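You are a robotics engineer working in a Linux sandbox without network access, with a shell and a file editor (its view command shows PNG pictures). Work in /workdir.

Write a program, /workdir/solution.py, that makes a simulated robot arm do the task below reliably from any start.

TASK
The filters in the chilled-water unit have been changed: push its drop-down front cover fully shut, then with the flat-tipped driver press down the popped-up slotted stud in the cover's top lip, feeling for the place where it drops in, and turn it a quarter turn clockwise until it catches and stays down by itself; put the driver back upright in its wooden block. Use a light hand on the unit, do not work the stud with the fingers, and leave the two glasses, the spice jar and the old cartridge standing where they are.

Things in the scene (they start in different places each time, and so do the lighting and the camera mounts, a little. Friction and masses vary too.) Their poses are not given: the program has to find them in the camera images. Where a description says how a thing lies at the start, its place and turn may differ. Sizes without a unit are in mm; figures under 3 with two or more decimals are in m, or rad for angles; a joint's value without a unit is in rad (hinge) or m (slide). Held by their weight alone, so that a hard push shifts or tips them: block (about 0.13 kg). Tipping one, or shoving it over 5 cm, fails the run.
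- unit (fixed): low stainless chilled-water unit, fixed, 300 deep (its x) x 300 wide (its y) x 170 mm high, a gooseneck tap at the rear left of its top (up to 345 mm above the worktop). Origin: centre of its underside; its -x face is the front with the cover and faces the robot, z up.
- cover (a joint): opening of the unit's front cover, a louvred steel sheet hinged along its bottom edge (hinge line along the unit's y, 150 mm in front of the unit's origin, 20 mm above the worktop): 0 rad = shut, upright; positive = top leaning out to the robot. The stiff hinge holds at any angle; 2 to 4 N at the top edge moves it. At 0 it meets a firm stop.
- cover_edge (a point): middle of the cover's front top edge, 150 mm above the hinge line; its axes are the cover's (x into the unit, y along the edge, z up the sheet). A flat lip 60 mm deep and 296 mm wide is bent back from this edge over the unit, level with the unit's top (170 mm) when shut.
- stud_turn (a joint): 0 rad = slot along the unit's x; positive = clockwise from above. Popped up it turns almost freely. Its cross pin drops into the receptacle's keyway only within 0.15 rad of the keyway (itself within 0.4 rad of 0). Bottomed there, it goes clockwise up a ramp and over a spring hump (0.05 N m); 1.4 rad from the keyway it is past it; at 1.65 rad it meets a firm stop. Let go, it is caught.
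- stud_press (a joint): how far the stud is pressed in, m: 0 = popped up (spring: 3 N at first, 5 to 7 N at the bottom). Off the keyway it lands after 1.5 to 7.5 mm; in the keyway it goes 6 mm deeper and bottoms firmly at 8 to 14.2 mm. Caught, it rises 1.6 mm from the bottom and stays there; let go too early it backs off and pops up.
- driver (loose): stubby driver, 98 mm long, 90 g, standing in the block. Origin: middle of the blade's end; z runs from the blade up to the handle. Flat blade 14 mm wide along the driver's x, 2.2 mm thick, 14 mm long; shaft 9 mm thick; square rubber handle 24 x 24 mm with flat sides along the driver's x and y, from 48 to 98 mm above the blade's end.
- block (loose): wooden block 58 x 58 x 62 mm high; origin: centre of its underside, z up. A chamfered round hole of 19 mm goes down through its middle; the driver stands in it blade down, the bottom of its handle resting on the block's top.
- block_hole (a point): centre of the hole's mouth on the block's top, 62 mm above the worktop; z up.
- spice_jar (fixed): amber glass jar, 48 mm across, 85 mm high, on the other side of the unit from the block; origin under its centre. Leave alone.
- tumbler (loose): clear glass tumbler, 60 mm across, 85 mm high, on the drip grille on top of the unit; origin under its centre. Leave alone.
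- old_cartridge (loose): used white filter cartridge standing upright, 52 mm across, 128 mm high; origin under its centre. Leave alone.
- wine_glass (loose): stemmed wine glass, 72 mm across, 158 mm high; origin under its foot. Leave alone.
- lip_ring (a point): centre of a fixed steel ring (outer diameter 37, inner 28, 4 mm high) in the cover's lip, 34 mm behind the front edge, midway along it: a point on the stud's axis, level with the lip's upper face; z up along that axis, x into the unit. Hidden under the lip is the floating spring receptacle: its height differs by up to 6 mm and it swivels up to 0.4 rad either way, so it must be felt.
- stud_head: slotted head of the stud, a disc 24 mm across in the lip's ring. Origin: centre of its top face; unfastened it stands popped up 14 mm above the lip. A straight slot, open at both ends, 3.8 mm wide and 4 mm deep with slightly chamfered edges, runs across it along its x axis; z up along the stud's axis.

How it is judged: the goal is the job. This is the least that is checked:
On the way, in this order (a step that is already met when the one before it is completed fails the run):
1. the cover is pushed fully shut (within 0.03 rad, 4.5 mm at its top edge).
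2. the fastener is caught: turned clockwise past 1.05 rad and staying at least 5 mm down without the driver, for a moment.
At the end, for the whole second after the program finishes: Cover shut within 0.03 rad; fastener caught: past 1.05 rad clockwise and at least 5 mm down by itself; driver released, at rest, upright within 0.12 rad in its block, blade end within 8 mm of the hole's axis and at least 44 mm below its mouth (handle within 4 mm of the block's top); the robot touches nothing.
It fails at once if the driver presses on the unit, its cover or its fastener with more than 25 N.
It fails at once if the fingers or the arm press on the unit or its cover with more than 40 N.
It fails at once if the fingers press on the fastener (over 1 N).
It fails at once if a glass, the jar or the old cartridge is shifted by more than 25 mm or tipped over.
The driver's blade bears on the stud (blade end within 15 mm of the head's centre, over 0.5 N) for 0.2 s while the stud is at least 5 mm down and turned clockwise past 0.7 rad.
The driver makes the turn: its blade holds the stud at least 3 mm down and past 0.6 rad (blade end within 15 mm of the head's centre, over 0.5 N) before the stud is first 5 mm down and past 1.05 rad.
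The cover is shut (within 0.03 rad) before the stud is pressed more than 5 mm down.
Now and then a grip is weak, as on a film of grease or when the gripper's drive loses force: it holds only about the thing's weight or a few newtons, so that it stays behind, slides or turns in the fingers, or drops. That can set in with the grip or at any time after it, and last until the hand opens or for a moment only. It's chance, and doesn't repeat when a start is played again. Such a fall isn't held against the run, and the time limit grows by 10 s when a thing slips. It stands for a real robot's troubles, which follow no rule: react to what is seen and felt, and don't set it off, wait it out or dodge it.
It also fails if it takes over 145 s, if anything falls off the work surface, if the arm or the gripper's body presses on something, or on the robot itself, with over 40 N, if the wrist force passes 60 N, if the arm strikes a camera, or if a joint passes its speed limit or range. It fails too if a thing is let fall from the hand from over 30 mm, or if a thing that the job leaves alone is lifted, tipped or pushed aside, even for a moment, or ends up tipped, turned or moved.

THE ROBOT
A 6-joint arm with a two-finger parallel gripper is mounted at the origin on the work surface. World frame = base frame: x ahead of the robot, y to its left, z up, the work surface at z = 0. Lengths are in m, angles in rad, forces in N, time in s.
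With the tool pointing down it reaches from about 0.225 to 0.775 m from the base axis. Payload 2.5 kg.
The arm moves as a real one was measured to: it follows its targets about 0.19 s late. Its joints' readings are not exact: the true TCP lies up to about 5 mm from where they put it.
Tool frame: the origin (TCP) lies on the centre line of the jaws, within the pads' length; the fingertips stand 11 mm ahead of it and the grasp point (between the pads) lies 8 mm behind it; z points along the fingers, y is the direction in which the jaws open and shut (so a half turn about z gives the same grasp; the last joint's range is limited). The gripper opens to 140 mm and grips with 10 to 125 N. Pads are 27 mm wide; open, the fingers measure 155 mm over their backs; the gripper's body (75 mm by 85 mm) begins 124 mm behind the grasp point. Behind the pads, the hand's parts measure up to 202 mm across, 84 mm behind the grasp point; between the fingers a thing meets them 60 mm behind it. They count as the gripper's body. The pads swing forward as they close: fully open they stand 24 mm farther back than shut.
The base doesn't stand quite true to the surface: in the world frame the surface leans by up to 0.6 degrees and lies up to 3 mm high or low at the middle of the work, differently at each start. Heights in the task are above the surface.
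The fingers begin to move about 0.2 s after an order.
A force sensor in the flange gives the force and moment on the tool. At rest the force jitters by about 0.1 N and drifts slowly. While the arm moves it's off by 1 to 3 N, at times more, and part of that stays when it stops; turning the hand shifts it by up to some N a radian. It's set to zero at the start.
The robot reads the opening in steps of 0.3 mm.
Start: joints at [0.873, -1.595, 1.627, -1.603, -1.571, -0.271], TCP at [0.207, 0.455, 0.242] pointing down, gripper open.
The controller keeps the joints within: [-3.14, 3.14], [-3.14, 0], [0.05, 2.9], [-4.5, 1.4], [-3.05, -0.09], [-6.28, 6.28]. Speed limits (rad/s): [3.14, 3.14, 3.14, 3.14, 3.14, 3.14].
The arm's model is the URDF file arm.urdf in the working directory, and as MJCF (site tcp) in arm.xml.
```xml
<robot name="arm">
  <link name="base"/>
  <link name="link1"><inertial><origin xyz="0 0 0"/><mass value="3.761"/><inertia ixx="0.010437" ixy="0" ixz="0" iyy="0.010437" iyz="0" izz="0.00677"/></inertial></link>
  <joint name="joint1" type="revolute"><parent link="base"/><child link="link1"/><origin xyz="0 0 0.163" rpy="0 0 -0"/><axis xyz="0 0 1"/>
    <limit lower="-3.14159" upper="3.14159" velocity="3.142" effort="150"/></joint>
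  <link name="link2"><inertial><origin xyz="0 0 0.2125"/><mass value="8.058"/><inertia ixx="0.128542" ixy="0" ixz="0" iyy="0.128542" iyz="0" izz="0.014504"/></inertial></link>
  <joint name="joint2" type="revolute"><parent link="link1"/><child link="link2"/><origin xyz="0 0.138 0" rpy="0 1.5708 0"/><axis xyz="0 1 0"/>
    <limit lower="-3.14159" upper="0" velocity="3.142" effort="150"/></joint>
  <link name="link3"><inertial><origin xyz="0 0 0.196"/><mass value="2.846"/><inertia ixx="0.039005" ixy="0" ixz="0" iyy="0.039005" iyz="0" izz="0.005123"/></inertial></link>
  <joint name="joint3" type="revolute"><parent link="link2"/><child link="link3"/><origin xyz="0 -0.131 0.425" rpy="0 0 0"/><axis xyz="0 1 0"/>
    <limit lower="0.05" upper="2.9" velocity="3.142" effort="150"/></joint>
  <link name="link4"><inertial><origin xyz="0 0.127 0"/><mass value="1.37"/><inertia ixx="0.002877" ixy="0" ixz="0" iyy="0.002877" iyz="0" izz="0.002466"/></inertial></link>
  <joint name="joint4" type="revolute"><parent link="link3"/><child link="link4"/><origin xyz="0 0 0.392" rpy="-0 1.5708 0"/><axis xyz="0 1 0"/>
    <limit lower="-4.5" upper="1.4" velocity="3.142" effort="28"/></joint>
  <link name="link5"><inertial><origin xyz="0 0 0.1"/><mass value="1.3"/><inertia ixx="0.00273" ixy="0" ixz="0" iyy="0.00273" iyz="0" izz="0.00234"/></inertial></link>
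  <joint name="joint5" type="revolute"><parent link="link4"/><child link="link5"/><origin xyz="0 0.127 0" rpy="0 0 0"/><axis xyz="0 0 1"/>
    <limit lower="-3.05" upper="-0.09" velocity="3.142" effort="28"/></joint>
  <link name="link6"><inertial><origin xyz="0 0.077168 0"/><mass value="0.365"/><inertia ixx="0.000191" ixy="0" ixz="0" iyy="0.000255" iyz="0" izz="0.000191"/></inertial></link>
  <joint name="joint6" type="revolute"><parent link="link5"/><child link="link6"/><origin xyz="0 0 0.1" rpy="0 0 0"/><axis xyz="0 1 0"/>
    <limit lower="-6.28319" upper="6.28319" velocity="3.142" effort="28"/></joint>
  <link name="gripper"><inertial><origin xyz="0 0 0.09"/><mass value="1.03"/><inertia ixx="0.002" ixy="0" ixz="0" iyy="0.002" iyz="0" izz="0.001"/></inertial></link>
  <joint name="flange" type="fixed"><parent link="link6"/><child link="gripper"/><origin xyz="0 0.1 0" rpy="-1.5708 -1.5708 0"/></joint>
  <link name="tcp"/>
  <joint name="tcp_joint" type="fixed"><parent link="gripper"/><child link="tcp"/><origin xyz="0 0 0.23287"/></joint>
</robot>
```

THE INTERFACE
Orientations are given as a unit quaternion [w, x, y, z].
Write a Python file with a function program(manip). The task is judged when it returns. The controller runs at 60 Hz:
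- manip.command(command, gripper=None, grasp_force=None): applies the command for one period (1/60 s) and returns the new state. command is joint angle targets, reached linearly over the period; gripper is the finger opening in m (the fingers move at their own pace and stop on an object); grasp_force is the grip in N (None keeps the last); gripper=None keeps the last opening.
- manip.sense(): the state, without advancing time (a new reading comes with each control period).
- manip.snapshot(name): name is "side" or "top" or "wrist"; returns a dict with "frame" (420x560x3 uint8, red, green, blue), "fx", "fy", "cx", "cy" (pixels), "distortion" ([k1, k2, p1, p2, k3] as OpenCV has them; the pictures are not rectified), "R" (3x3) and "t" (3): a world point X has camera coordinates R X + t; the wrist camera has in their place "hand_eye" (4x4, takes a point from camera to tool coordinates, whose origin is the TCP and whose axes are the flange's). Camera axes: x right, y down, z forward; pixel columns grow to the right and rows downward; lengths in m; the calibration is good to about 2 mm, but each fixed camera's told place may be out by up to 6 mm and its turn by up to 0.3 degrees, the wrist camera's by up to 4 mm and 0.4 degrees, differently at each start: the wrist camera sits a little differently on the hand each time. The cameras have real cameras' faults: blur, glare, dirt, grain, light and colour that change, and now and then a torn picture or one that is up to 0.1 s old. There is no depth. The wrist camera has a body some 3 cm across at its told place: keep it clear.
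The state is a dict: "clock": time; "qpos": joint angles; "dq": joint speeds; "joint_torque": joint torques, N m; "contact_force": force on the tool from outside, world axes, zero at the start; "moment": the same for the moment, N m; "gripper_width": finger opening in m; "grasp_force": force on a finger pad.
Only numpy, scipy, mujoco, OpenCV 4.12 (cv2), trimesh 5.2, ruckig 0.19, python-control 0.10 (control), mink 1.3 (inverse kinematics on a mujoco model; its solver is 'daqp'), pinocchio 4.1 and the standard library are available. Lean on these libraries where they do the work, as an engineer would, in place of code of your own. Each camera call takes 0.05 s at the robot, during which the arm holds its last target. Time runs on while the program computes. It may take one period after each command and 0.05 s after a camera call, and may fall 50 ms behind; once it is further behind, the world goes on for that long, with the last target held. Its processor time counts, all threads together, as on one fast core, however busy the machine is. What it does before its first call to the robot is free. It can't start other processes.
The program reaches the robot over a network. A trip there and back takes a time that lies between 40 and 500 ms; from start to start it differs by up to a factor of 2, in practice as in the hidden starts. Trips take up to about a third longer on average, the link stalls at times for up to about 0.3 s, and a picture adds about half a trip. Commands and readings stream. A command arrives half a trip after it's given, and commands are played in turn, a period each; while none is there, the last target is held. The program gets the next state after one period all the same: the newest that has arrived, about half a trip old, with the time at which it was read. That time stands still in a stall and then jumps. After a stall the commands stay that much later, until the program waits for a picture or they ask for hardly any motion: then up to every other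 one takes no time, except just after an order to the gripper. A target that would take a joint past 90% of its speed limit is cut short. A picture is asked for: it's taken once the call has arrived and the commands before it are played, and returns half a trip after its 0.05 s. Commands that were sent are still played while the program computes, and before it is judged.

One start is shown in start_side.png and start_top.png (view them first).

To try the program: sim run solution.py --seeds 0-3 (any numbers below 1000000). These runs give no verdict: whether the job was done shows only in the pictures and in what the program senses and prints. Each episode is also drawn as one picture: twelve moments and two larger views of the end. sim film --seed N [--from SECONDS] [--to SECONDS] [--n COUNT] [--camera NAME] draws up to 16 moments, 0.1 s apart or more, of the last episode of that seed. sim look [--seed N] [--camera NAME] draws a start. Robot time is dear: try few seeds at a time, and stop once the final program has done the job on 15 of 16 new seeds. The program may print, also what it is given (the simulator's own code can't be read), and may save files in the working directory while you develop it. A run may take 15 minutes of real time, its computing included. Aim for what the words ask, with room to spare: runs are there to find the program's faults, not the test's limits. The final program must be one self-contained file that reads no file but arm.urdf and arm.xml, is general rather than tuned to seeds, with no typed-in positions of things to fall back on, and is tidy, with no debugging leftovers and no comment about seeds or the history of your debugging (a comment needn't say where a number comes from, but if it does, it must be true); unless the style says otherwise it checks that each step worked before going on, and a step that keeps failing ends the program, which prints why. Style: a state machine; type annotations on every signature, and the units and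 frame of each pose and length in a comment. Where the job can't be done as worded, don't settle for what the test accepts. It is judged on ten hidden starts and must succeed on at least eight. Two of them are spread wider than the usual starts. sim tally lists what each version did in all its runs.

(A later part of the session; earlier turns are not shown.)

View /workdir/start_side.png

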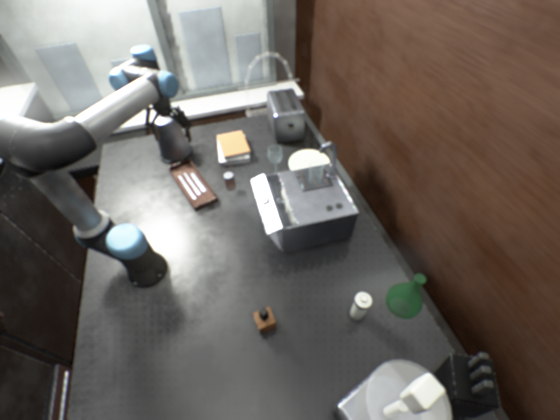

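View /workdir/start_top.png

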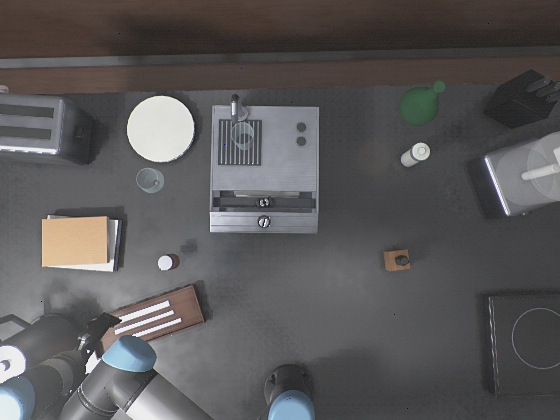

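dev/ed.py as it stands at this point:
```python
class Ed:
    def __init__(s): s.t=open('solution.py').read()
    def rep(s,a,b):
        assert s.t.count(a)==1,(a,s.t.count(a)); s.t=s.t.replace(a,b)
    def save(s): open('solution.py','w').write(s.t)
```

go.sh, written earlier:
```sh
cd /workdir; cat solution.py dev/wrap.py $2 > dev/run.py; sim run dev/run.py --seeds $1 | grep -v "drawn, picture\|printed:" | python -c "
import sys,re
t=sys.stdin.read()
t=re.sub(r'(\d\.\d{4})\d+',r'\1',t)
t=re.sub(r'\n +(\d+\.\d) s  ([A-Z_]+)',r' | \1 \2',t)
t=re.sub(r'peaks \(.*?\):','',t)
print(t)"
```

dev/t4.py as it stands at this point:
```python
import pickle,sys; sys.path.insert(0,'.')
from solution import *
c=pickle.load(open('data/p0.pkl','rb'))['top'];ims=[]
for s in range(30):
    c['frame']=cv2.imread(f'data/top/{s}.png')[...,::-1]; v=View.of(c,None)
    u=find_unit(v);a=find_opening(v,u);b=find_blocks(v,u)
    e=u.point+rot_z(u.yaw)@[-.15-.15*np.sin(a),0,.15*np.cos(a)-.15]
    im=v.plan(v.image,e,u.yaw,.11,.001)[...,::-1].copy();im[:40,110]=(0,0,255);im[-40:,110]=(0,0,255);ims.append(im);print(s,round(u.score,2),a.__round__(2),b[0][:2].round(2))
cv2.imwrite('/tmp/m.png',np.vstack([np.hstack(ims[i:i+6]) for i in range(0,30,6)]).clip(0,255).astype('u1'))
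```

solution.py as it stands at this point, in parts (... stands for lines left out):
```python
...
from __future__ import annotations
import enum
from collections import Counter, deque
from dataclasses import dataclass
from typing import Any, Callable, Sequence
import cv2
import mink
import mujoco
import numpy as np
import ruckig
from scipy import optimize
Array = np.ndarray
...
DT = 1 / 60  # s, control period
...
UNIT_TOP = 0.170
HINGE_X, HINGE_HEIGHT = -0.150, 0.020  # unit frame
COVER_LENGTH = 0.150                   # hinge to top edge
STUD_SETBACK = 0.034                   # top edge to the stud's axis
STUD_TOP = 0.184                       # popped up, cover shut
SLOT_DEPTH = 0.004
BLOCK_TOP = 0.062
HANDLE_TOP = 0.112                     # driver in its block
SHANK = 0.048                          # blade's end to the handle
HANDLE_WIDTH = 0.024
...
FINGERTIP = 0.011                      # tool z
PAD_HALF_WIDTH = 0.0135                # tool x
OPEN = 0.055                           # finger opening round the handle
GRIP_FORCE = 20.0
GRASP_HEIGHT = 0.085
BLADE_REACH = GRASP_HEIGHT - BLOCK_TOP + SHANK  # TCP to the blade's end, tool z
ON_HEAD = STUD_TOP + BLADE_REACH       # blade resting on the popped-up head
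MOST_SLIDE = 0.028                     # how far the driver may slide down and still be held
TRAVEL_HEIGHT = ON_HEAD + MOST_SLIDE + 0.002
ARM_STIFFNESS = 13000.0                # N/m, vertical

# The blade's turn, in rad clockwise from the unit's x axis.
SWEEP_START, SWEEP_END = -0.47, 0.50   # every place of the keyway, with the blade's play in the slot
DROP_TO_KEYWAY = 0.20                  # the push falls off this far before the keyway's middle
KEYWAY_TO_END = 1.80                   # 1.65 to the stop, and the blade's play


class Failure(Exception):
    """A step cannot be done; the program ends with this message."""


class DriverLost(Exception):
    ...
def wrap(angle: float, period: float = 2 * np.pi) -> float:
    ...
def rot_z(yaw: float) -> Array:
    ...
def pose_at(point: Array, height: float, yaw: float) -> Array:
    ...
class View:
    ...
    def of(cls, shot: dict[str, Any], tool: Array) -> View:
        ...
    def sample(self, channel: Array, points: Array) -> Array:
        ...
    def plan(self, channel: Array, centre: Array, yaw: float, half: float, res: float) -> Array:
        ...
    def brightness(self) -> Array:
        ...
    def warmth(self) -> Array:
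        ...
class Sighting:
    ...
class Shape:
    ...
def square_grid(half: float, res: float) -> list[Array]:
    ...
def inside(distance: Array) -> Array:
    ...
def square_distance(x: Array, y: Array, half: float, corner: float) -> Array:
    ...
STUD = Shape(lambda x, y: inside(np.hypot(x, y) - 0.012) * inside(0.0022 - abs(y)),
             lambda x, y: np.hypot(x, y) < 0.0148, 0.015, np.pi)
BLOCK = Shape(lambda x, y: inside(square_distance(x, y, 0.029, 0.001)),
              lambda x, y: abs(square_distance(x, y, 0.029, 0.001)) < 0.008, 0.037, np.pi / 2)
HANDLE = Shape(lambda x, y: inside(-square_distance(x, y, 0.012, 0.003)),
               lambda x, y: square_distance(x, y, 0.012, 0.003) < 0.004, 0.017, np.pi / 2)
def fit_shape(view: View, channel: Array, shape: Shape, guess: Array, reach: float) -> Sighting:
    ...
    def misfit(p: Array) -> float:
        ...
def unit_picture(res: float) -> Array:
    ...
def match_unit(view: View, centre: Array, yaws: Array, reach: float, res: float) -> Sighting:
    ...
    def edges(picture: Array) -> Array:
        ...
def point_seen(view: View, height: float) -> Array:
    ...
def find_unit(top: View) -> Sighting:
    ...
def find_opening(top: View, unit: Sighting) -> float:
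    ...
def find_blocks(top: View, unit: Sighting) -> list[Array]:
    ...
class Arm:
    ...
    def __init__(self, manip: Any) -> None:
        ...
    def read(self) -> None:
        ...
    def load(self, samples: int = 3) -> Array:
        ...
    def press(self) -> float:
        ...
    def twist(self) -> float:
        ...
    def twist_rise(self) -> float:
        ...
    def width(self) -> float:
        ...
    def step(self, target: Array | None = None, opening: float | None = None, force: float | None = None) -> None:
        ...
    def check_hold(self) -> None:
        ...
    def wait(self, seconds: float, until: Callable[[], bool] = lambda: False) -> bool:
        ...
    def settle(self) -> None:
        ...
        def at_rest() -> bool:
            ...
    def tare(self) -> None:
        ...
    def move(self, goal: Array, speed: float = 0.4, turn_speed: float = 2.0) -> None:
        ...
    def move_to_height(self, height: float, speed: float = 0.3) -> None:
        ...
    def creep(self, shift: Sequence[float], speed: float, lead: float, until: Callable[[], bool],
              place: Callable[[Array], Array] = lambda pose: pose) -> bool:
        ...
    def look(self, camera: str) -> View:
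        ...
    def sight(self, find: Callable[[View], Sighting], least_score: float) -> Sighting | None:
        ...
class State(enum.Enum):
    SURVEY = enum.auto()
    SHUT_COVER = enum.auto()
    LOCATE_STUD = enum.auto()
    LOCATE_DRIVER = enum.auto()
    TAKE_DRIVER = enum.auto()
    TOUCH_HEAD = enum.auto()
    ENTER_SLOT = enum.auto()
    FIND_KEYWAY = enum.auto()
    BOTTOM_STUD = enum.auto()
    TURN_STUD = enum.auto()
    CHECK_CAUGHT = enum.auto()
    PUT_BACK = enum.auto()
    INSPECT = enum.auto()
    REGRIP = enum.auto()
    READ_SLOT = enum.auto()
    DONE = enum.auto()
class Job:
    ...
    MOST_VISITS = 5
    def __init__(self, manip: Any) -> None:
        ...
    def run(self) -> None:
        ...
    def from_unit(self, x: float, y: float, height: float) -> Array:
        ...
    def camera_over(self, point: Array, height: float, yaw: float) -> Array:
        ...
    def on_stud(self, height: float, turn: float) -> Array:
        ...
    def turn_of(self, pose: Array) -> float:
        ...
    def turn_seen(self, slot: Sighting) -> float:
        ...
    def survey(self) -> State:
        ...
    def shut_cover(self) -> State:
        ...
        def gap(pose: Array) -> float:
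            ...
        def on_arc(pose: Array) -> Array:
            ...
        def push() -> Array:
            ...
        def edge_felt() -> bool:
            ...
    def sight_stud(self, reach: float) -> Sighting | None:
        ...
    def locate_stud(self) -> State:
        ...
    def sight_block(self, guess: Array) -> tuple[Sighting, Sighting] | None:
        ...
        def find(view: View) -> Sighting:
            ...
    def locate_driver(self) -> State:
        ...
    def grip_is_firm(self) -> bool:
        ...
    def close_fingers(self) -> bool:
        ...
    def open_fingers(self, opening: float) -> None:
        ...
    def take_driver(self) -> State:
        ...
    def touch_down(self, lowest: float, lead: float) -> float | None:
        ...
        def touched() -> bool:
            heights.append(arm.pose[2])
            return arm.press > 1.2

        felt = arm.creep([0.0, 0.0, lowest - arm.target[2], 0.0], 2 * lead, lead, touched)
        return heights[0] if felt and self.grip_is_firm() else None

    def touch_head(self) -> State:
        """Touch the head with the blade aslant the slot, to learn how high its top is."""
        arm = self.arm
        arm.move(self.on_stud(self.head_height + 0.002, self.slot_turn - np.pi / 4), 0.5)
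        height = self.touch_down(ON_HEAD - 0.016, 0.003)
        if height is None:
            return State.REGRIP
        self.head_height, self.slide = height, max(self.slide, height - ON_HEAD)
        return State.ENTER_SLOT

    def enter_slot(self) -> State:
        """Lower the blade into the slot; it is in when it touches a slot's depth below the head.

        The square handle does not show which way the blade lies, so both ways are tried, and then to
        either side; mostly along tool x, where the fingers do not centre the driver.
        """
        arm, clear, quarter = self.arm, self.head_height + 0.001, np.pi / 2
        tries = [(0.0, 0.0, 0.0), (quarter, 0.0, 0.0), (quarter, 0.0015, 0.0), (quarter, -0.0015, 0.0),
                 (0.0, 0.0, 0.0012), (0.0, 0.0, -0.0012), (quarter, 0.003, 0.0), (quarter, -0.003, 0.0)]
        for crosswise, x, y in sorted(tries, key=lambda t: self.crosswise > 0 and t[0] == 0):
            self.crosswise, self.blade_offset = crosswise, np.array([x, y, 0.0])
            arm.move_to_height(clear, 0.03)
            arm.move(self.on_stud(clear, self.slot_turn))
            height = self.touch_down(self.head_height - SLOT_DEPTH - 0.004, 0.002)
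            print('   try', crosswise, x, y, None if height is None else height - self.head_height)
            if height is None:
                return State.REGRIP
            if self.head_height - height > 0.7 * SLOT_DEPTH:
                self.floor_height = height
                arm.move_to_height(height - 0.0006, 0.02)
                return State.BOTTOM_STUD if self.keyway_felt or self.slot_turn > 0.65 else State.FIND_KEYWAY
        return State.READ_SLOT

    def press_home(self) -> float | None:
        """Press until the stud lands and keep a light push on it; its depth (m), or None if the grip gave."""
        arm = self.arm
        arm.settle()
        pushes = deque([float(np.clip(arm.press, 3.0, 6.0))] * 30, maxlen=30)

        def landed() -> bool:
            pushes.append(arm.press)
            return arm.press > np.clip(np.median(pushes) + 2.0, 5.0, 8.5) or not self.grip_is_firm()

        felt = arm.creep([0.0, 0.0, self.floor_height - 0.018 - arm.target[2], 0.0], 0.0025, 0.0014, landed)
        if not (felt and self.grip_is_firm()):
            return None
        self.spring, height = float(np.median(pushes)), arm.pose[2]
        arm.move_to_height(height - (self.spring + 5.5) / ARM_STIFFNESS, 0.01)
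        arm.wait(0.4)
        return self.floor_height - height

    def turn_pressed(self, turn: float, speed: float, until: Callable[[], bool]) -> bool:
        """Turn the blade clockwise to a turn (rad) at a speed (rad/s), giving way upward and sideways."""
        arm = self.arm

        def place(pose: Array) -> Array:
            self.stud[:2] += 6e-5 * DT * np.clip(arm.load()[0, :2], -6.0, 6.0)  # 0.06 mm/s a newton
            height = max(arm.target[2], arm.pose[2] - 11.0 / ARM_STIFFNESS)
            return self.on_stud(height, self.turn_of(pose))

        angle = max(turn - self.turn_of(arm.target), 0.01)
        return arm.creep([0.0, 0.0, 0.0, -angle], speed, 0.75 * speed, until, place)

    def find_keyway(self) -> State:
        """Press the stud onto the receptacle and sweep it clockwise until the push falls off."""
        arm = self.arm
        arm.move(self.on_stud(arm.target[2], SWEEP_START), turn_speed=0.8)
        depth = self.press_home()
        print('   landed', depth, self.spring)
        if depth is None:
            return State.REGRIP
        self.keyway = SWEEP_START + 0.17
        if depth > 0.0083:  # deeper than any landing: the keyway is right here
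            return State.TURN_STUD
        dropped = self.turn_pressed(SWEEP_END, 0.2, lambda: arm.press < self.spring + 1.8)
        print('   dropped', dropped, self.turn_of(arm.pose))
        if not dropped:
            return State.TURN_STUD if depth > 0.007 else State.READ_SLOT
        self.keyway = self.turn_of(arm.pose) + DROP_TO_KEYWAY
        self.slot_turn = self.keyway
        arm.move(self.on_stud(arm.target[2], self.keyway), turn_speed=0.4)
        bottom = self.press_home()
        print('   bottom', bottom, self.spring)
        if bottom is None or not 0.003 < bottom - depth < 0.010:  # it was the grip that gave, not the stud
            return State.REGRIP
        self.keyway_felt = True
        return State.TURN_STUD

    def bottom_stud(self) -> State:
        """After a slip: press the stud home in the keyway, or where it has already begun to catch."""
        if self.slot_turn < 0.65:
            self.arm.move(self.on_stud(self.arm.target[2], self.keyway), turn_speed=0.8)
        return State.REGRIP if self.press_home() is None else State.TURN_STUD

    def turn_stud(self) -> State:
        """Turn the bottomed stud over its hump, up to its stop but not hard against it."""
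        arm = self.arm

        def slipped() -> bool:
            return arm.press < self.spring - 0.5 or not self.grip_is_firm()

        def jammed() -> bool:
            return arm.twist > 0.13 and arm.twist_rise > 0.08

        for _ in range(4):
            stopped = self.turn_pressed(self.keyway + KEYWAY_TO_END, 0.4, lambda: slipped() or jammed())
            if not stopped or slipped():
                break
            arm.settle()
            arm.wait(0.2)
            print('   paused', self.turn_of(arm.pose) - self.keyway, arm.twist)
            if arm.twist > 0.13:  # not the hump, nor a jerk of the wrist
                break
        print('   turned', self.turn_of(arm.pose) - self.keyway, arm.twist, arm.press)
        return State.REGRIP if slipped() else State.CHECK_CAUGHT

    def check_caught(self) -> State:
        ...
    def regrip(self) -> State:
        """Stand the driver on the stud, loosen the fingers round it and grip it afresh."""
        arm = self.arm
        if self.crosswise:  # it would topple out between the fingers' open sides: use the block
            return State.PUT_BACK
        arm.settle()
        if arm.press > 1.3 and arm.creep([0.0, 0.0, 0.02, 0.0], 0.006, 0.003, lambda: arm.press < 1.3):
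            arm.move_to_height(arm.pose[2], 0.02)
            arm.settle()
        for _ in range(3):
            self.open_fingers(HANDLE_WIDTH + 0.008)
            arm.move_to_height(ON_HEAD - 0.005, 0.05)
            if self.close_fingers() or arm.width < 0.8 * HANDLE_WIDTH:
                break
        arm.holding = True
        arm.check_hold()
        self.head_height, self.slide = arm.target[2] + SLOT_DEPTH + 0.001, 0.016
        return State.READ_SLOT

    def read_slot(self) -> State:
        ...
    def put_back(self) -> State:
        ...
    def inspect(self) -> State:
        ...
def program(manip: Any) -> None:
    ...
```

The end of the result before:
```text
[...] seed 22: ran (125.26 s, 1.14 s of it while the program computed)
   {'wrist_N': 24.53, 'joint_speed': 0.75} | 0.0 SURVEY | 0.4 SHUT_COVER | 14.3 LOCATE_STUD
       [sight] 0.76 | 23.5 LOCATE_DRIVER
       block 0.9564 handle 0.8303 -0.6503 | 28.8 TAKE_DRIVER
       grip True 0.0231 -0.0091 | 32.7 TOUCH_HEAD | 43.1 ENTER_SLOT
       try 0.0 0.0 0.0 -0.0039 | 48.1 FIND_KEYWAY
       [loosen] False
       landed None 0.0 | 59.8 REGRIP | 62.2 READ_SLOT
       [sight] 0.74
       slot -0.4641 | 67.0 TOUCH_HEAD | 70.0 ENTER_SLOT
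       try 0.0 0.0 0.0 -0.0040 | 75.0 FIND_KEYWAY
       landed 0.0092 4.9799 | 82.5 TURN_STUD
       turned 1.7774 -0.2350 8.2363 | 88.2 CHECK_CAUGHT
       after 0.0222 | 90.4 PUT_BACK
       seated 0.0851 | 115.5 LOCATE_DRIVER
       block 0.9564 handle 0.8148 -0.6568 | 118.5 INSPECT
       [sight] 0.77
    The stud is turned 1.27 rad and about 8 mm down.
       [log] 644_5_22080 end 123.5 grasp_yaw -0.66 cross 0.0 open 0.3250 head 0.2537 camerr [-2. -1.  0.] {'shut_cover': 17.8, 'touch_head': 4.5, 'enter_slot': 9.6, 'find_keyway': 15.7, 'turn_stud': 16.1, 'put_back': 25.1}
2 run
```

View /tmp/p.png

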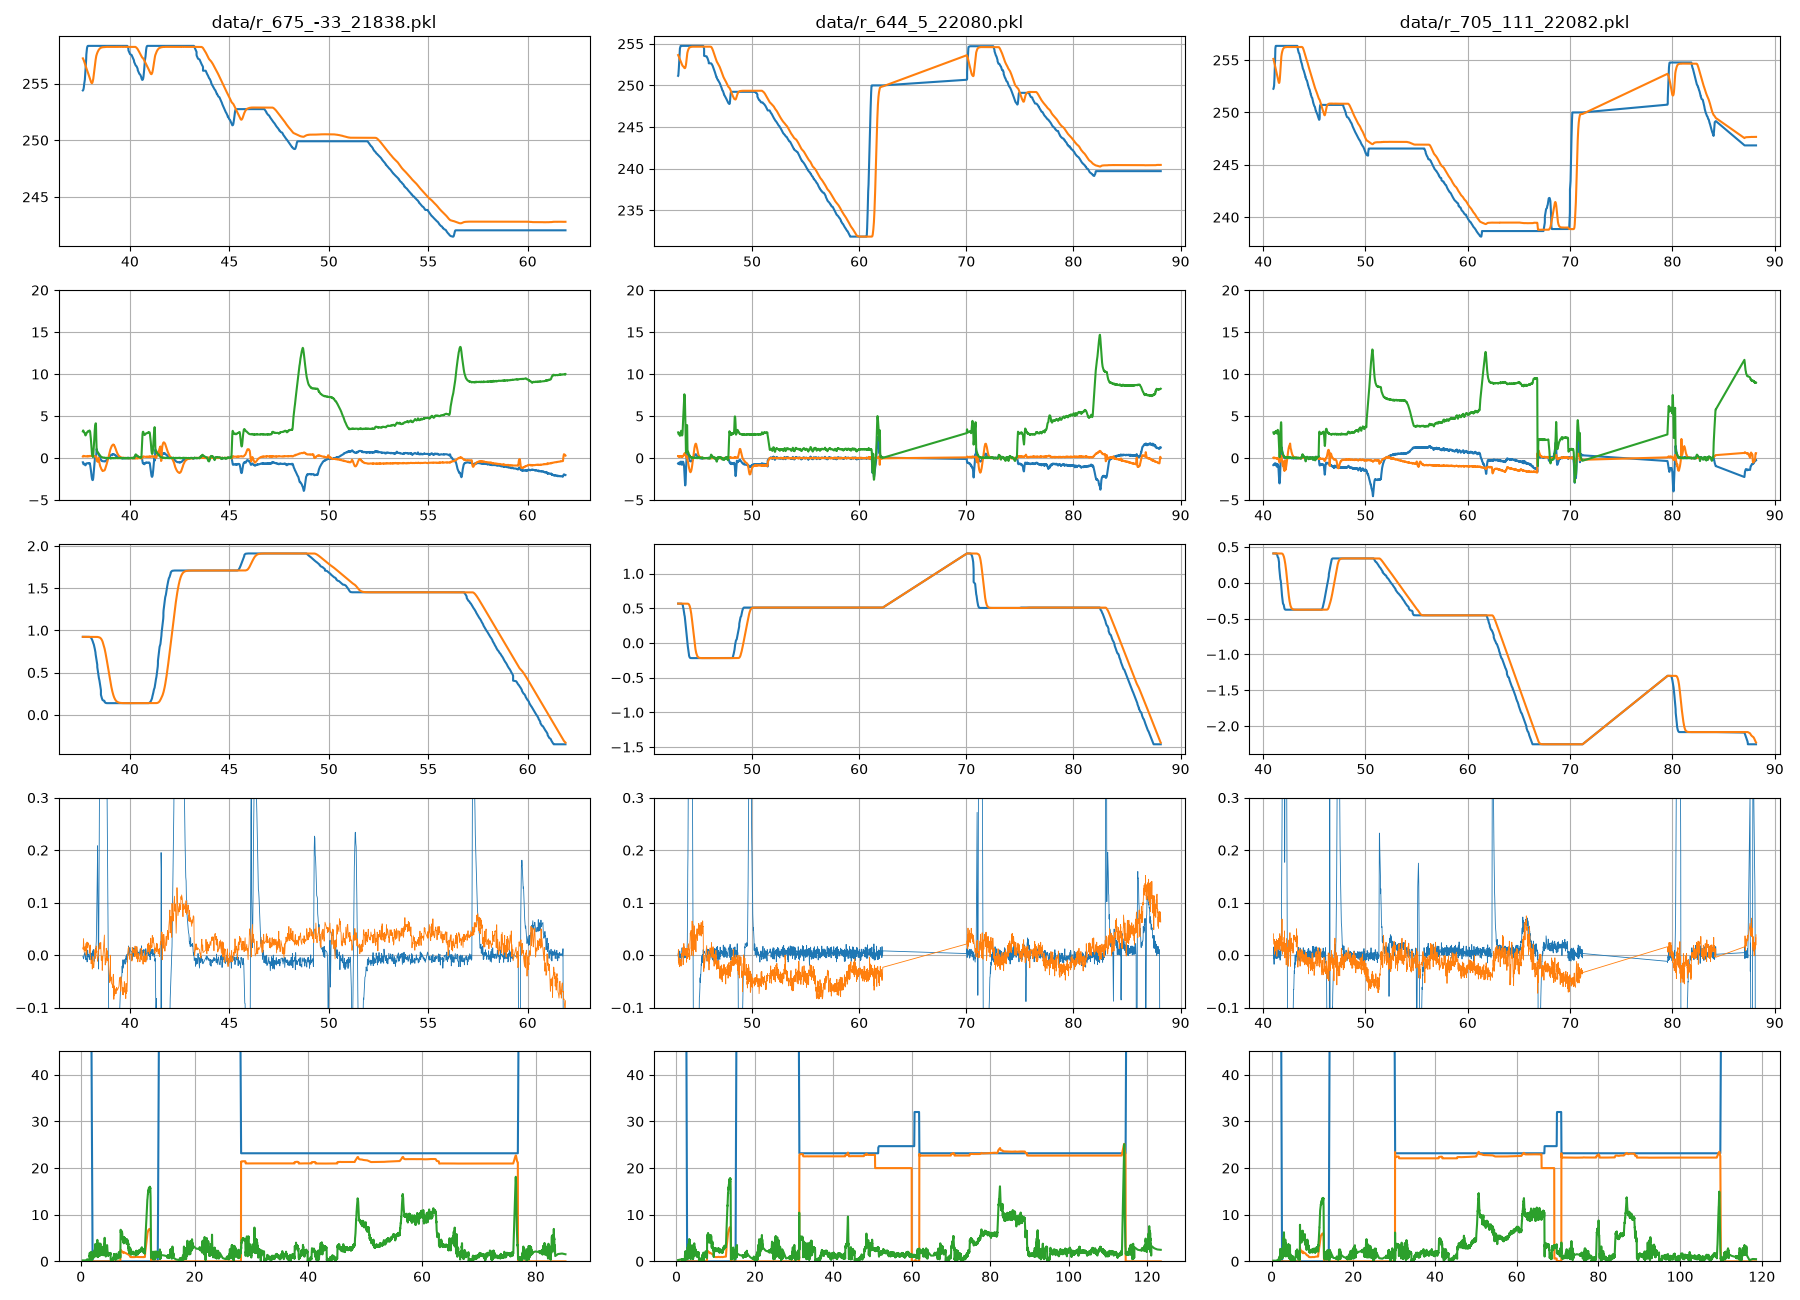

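```bash
cd /workdir; cat > dev/edit4.py <<'E'
from ed import Ed
e=Ed()
a=e.t.index('        pushes = deque'); b=e.t.index('    def turn_pressed')
e.t=e.t[:a]+'''        pushes = deque([3.0] * 45, maxlen=45)

        def spring() -> float:
            return float(np.percentile(pushes, 30))

        def ended() -> bool:
            pushes.append(arm.press)
            landed = arm.press > np.clip(spring() + 2.5, 7.0 if self.slot_turn > ENGAGED else 5.0, 8.5)
            return landed or max(pushes) < 1.8 or not self.grip_is_firm()

        felt = arm.creep([0.0, 0.0, self.floor_height - 0.018 - arm.target[2], 0.0], 0.0025, 0.0014, ended)
        if not (felt and arm.press > 4.5 and self.grip_is_firm()):
            return None
        self.spring, height = spring(), arm.pose[2]
        arm.move_to_height(height - (max(self.spring, arm.press - 3.0) + 6.0) / ARM_STIFFNESS, 0.01)
        arm.wait(0.4)
        return self.floor_height - height

'''+e.t[b:]
a=e.t.index('        self.keyway = SWEEP_START + 0.17'); b=e.t.index('    def turn_stud')
e.t=e.t[:a]+'''        # Deeper than any landing, it is in the keyway or on its lead-in, and a short sweep will do.
        self.keyway = SWEEP_START + 0.21
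        end = SWEEP_END if depth < 0.0083 else self.keyway + 0.1
        dropped = self.turn_pressed(end, 0.2, lambda: arm.press < self.spring + 1.8)
        print('   dropped', dropped, self.turn_of(arm.pose))
        if not dropped:
            return State.TURN_STUD if depth > 0.007 else State.READ_SLOT
        keyway = self.turn_of(arm.pose) + DROP_TO_KEYWAY
        arm.move(self.on_stud(arm.target[2], keyway), turn_speed=0.4)
        bottom = self.press_home()
        print('   bottom', bottom, self.spring)
        if bottom is None or bottom < 0.0075:  # it was the grip that gave, not the stud
            return State.REGRIP
        if bottom > depth + 0.0005:
            self.keyway, self.keyway_felt = keyway, 0.0055 < bottom - depth < 0.009
        return State.TURN_STUD

    def bottom_stud(self) -> State:
        """After a slip: press the stud home in the keyway, or where it has already begun to catch."""
        self.keyway_felt = False  # should this fail too, the keyway is felt for afresh
        if self.slot_turn < ENGAGED:
            self.arm.move(self.on_stud(self.arm.target[2], self.keyway), turn_speed=0.8)
        return State.REGRIP if self.press_home() is None else State.TURN_STUD

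'''+e.t[b:]
e.rep('or self.slot_turn > 0.65 else','or self.slot_turn > ENGAGED else')
e.rep('''KEYWAY_TO_END =''','''ENGAGED = 0.65                         # a stud left turned beyond this is held down by its pin
KEYWAY_TO_END =''')
e.rep('''        self.head_height, self.slide = height, max(self.slide, height - ON_HEAD)
''','''        sunk = 0.013 if self.slot_turn > ENGAGED else 0.0  # m, at most
        self.head_height, self.slide = height, max(0.0, height + sunk - ON_HEAD)
''')
e.rep('self.head_height, self.slide = arm.target[2] + SLOT_DEPTH + 0.001, 0.016','self.head_height = arm.target[2] + SLOT_DEPTH + 0.001')
e.save()
E
python dev/edit4.py
cat > dev/f_drop0.py <<'E'
class Drop:
    def __init__(s,m): s.m=m; s.n=0; s.at=None
    def sense(s): return s.m.sense()
    def snapshot(s,n): return s.m.snapshot(n)
    def command(s,q,gripper=None,grasp_force=None):
        if _J and _TAG[0]=='touch_head':
            if s.at is None: s.at=int(_J[0].unit.point[0]*1e4)%75; print('   [drop at]',s.at)
            if s.n==s.at: gripper=0.027
            if s.n==s.at+20: gripper=0.0
            s.n+=1
        return s.m.command(q,gripper=gripper,grasp_force=grasp_force)
_p2=program
_ld=Job.locate_driver
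def _ld2(self):
    if not self.hole.any(): return _ld(self)
    arm=self.arm;_TAG[0]='drop'
    arm.move(self.camera_over(self.hole*[0,0.45,0]+[0.46,0,0],0.26,0.));arm.wait(.5);arm.look('wrist')
    arm.move(np.array([0.207,0.455,0.29,1.144]));arm.wait(.5);arm.look('top');arm.look('top');arm.look('side')
    return State.DONE
Job.locate_driver=_ld2
def program(m): _p2(Drop(m))
E
bash dev/go.sh 17-20 dev/f_drop0.py
cat > dev/v7.py <<'E'
import pickle,glob,os,cv2,numpy as np,sys
fs=sorted(glob.glob('data/r_*'),key=os.path.getmtime)[-4:];rows=[]
for f in fs:
    log,shots,info=pickle.load(open(f,'rb'));print(f)
    g=lambda im:(255*(im/255.)**.6).astype('u1')[...,::-1]
    c=lambda im:cv2.resize(im[130:340,140:420,::-1],None,fx=2,fy=2,interpolation=cv2.INTER_CUBIC)
    rows.append(np.hstack([g(shots[-4][2]['image']),c(shots[-3][2]['image']),c(shots[-1][2]['image'])]))
cv2.imwrite('/tmp/m.png',np.vstack(rows))
E
python dev/v7.py
```

View /tmp/m.png

```text
seed 17: ran (46.17 s, 0.51 s of it while the program computed)
   {'wrist_N': 16.24, 'joint_speed': 0.76} | 0.0 SURVEY | 0.5 SHUT_COVER | 16.4 LOCATE_STUD | 25.6 LOCATE_DRIVER
       [sight] 0.73
       block 0.7315 handle 0.8275 -0.3729 | 30.8 TAKE_DRIVER
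       grip True 0.0231 -0.0091 | 34.6 TOUCH_HEAD
       [drop at] 51
    The driver has slipped out of the fingers. | 37.2 LOCATE_DRIVER
       [log] 695_-8_22246 end 44.3 grasp_yaw -0.37 cross 0.0 open 0.4750 head 0.283 camerr [ 1.1 -0.5  0. ] {'shut_cover': 16.1, 'touch_head': 5.2}
seed 18: ran (39.43 s, 0.38 s of it while the program computed)
   {'wrist_N': 15.48, 'joint_speed': 0.76} | 0.0 SURVEY | 0.4 SHUT_COVER | 13.1 LOCATE_STUD | 20.9 LOCATE_DRIVER
       block 0.9330 handle 0.9625 -0.3000 | 25.5 TAKE_DRIVER
       grip True 0.0231 -0.0091 | 29.1 TOUCH_HEAD
       [drop at] 4
    The driver has slipped out of the fingers. | 31.6 LOCATE_DRIVER
       [log] 675_-33_22232 end 37.8 grasp_yaw -0.3 cross 0.0 open 0.3200 head 0.283 camerr [-3.7 -1.3  0. ] {'shut_cover': 15.7, 'touch_head': 5.7}
seed 19: ran (41.93 s, 0.64 s of it while the program computed)
   {'wrist_N': 15.67, 'joint_speed': 0.76} | 0.0 SURVEY | 0.4 SHUT_COVER | 14.8 LOCATE_STUD | 23.0 LOCATE_DRIVER
       block 0.9693 handle 0.9241 -0.7167 | 27.8 TAKE_DRIVER
       grip True 0.0231 -0.0091 | 31.7 TOUCH_HEAD
       [drop at] 67
    The driver has slipped out of the fingers. | 34.2 LOCATE_DRIVER
       [log] 629_109_22238 end 40.3 grasp_yaw -0.72 cross 0.0 open 0.5500 head 0.283 camerr [-1.5  1.4  0. ] {'shut_cover': 16.4, 'touch_head': 7.2}
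seed 20: ran (39.88 s, 0.79 s of it while the program computed)
   {'wrist_N': 15.83, 'joint_speed': 0.76} | 0.0 SURVEY | 0.4 SHUT_COVER | 13.7 LOCATE_STUD | 21.6 LOCATE_DRIVER
       block 0.8681 handle 0.8071 -0.2679 | 26.5 TAKE_DRIVER
       grip True 0.0231 -0.0091 | 30.1 TOUCH_HEAD
       [drop at] 57
    The driver has slipped out of the fingers. | 32.6 LOCATE_DRIVER
       [log] 658_-118_22233 end 38.3 grasp_yaw -0.27 cross 0.0 open 0.3850 head 0.283 camerr [-1.7 -0.2  0. ] {'shut_cover': 16.7, 'touch_head': 4.1}
4 run

data/r_675_-33_22232.pkl
data/r_658_-118_22233.pkl
data/r_629_109_22238.pkl
data/r_695_-8_22246.pkl
```

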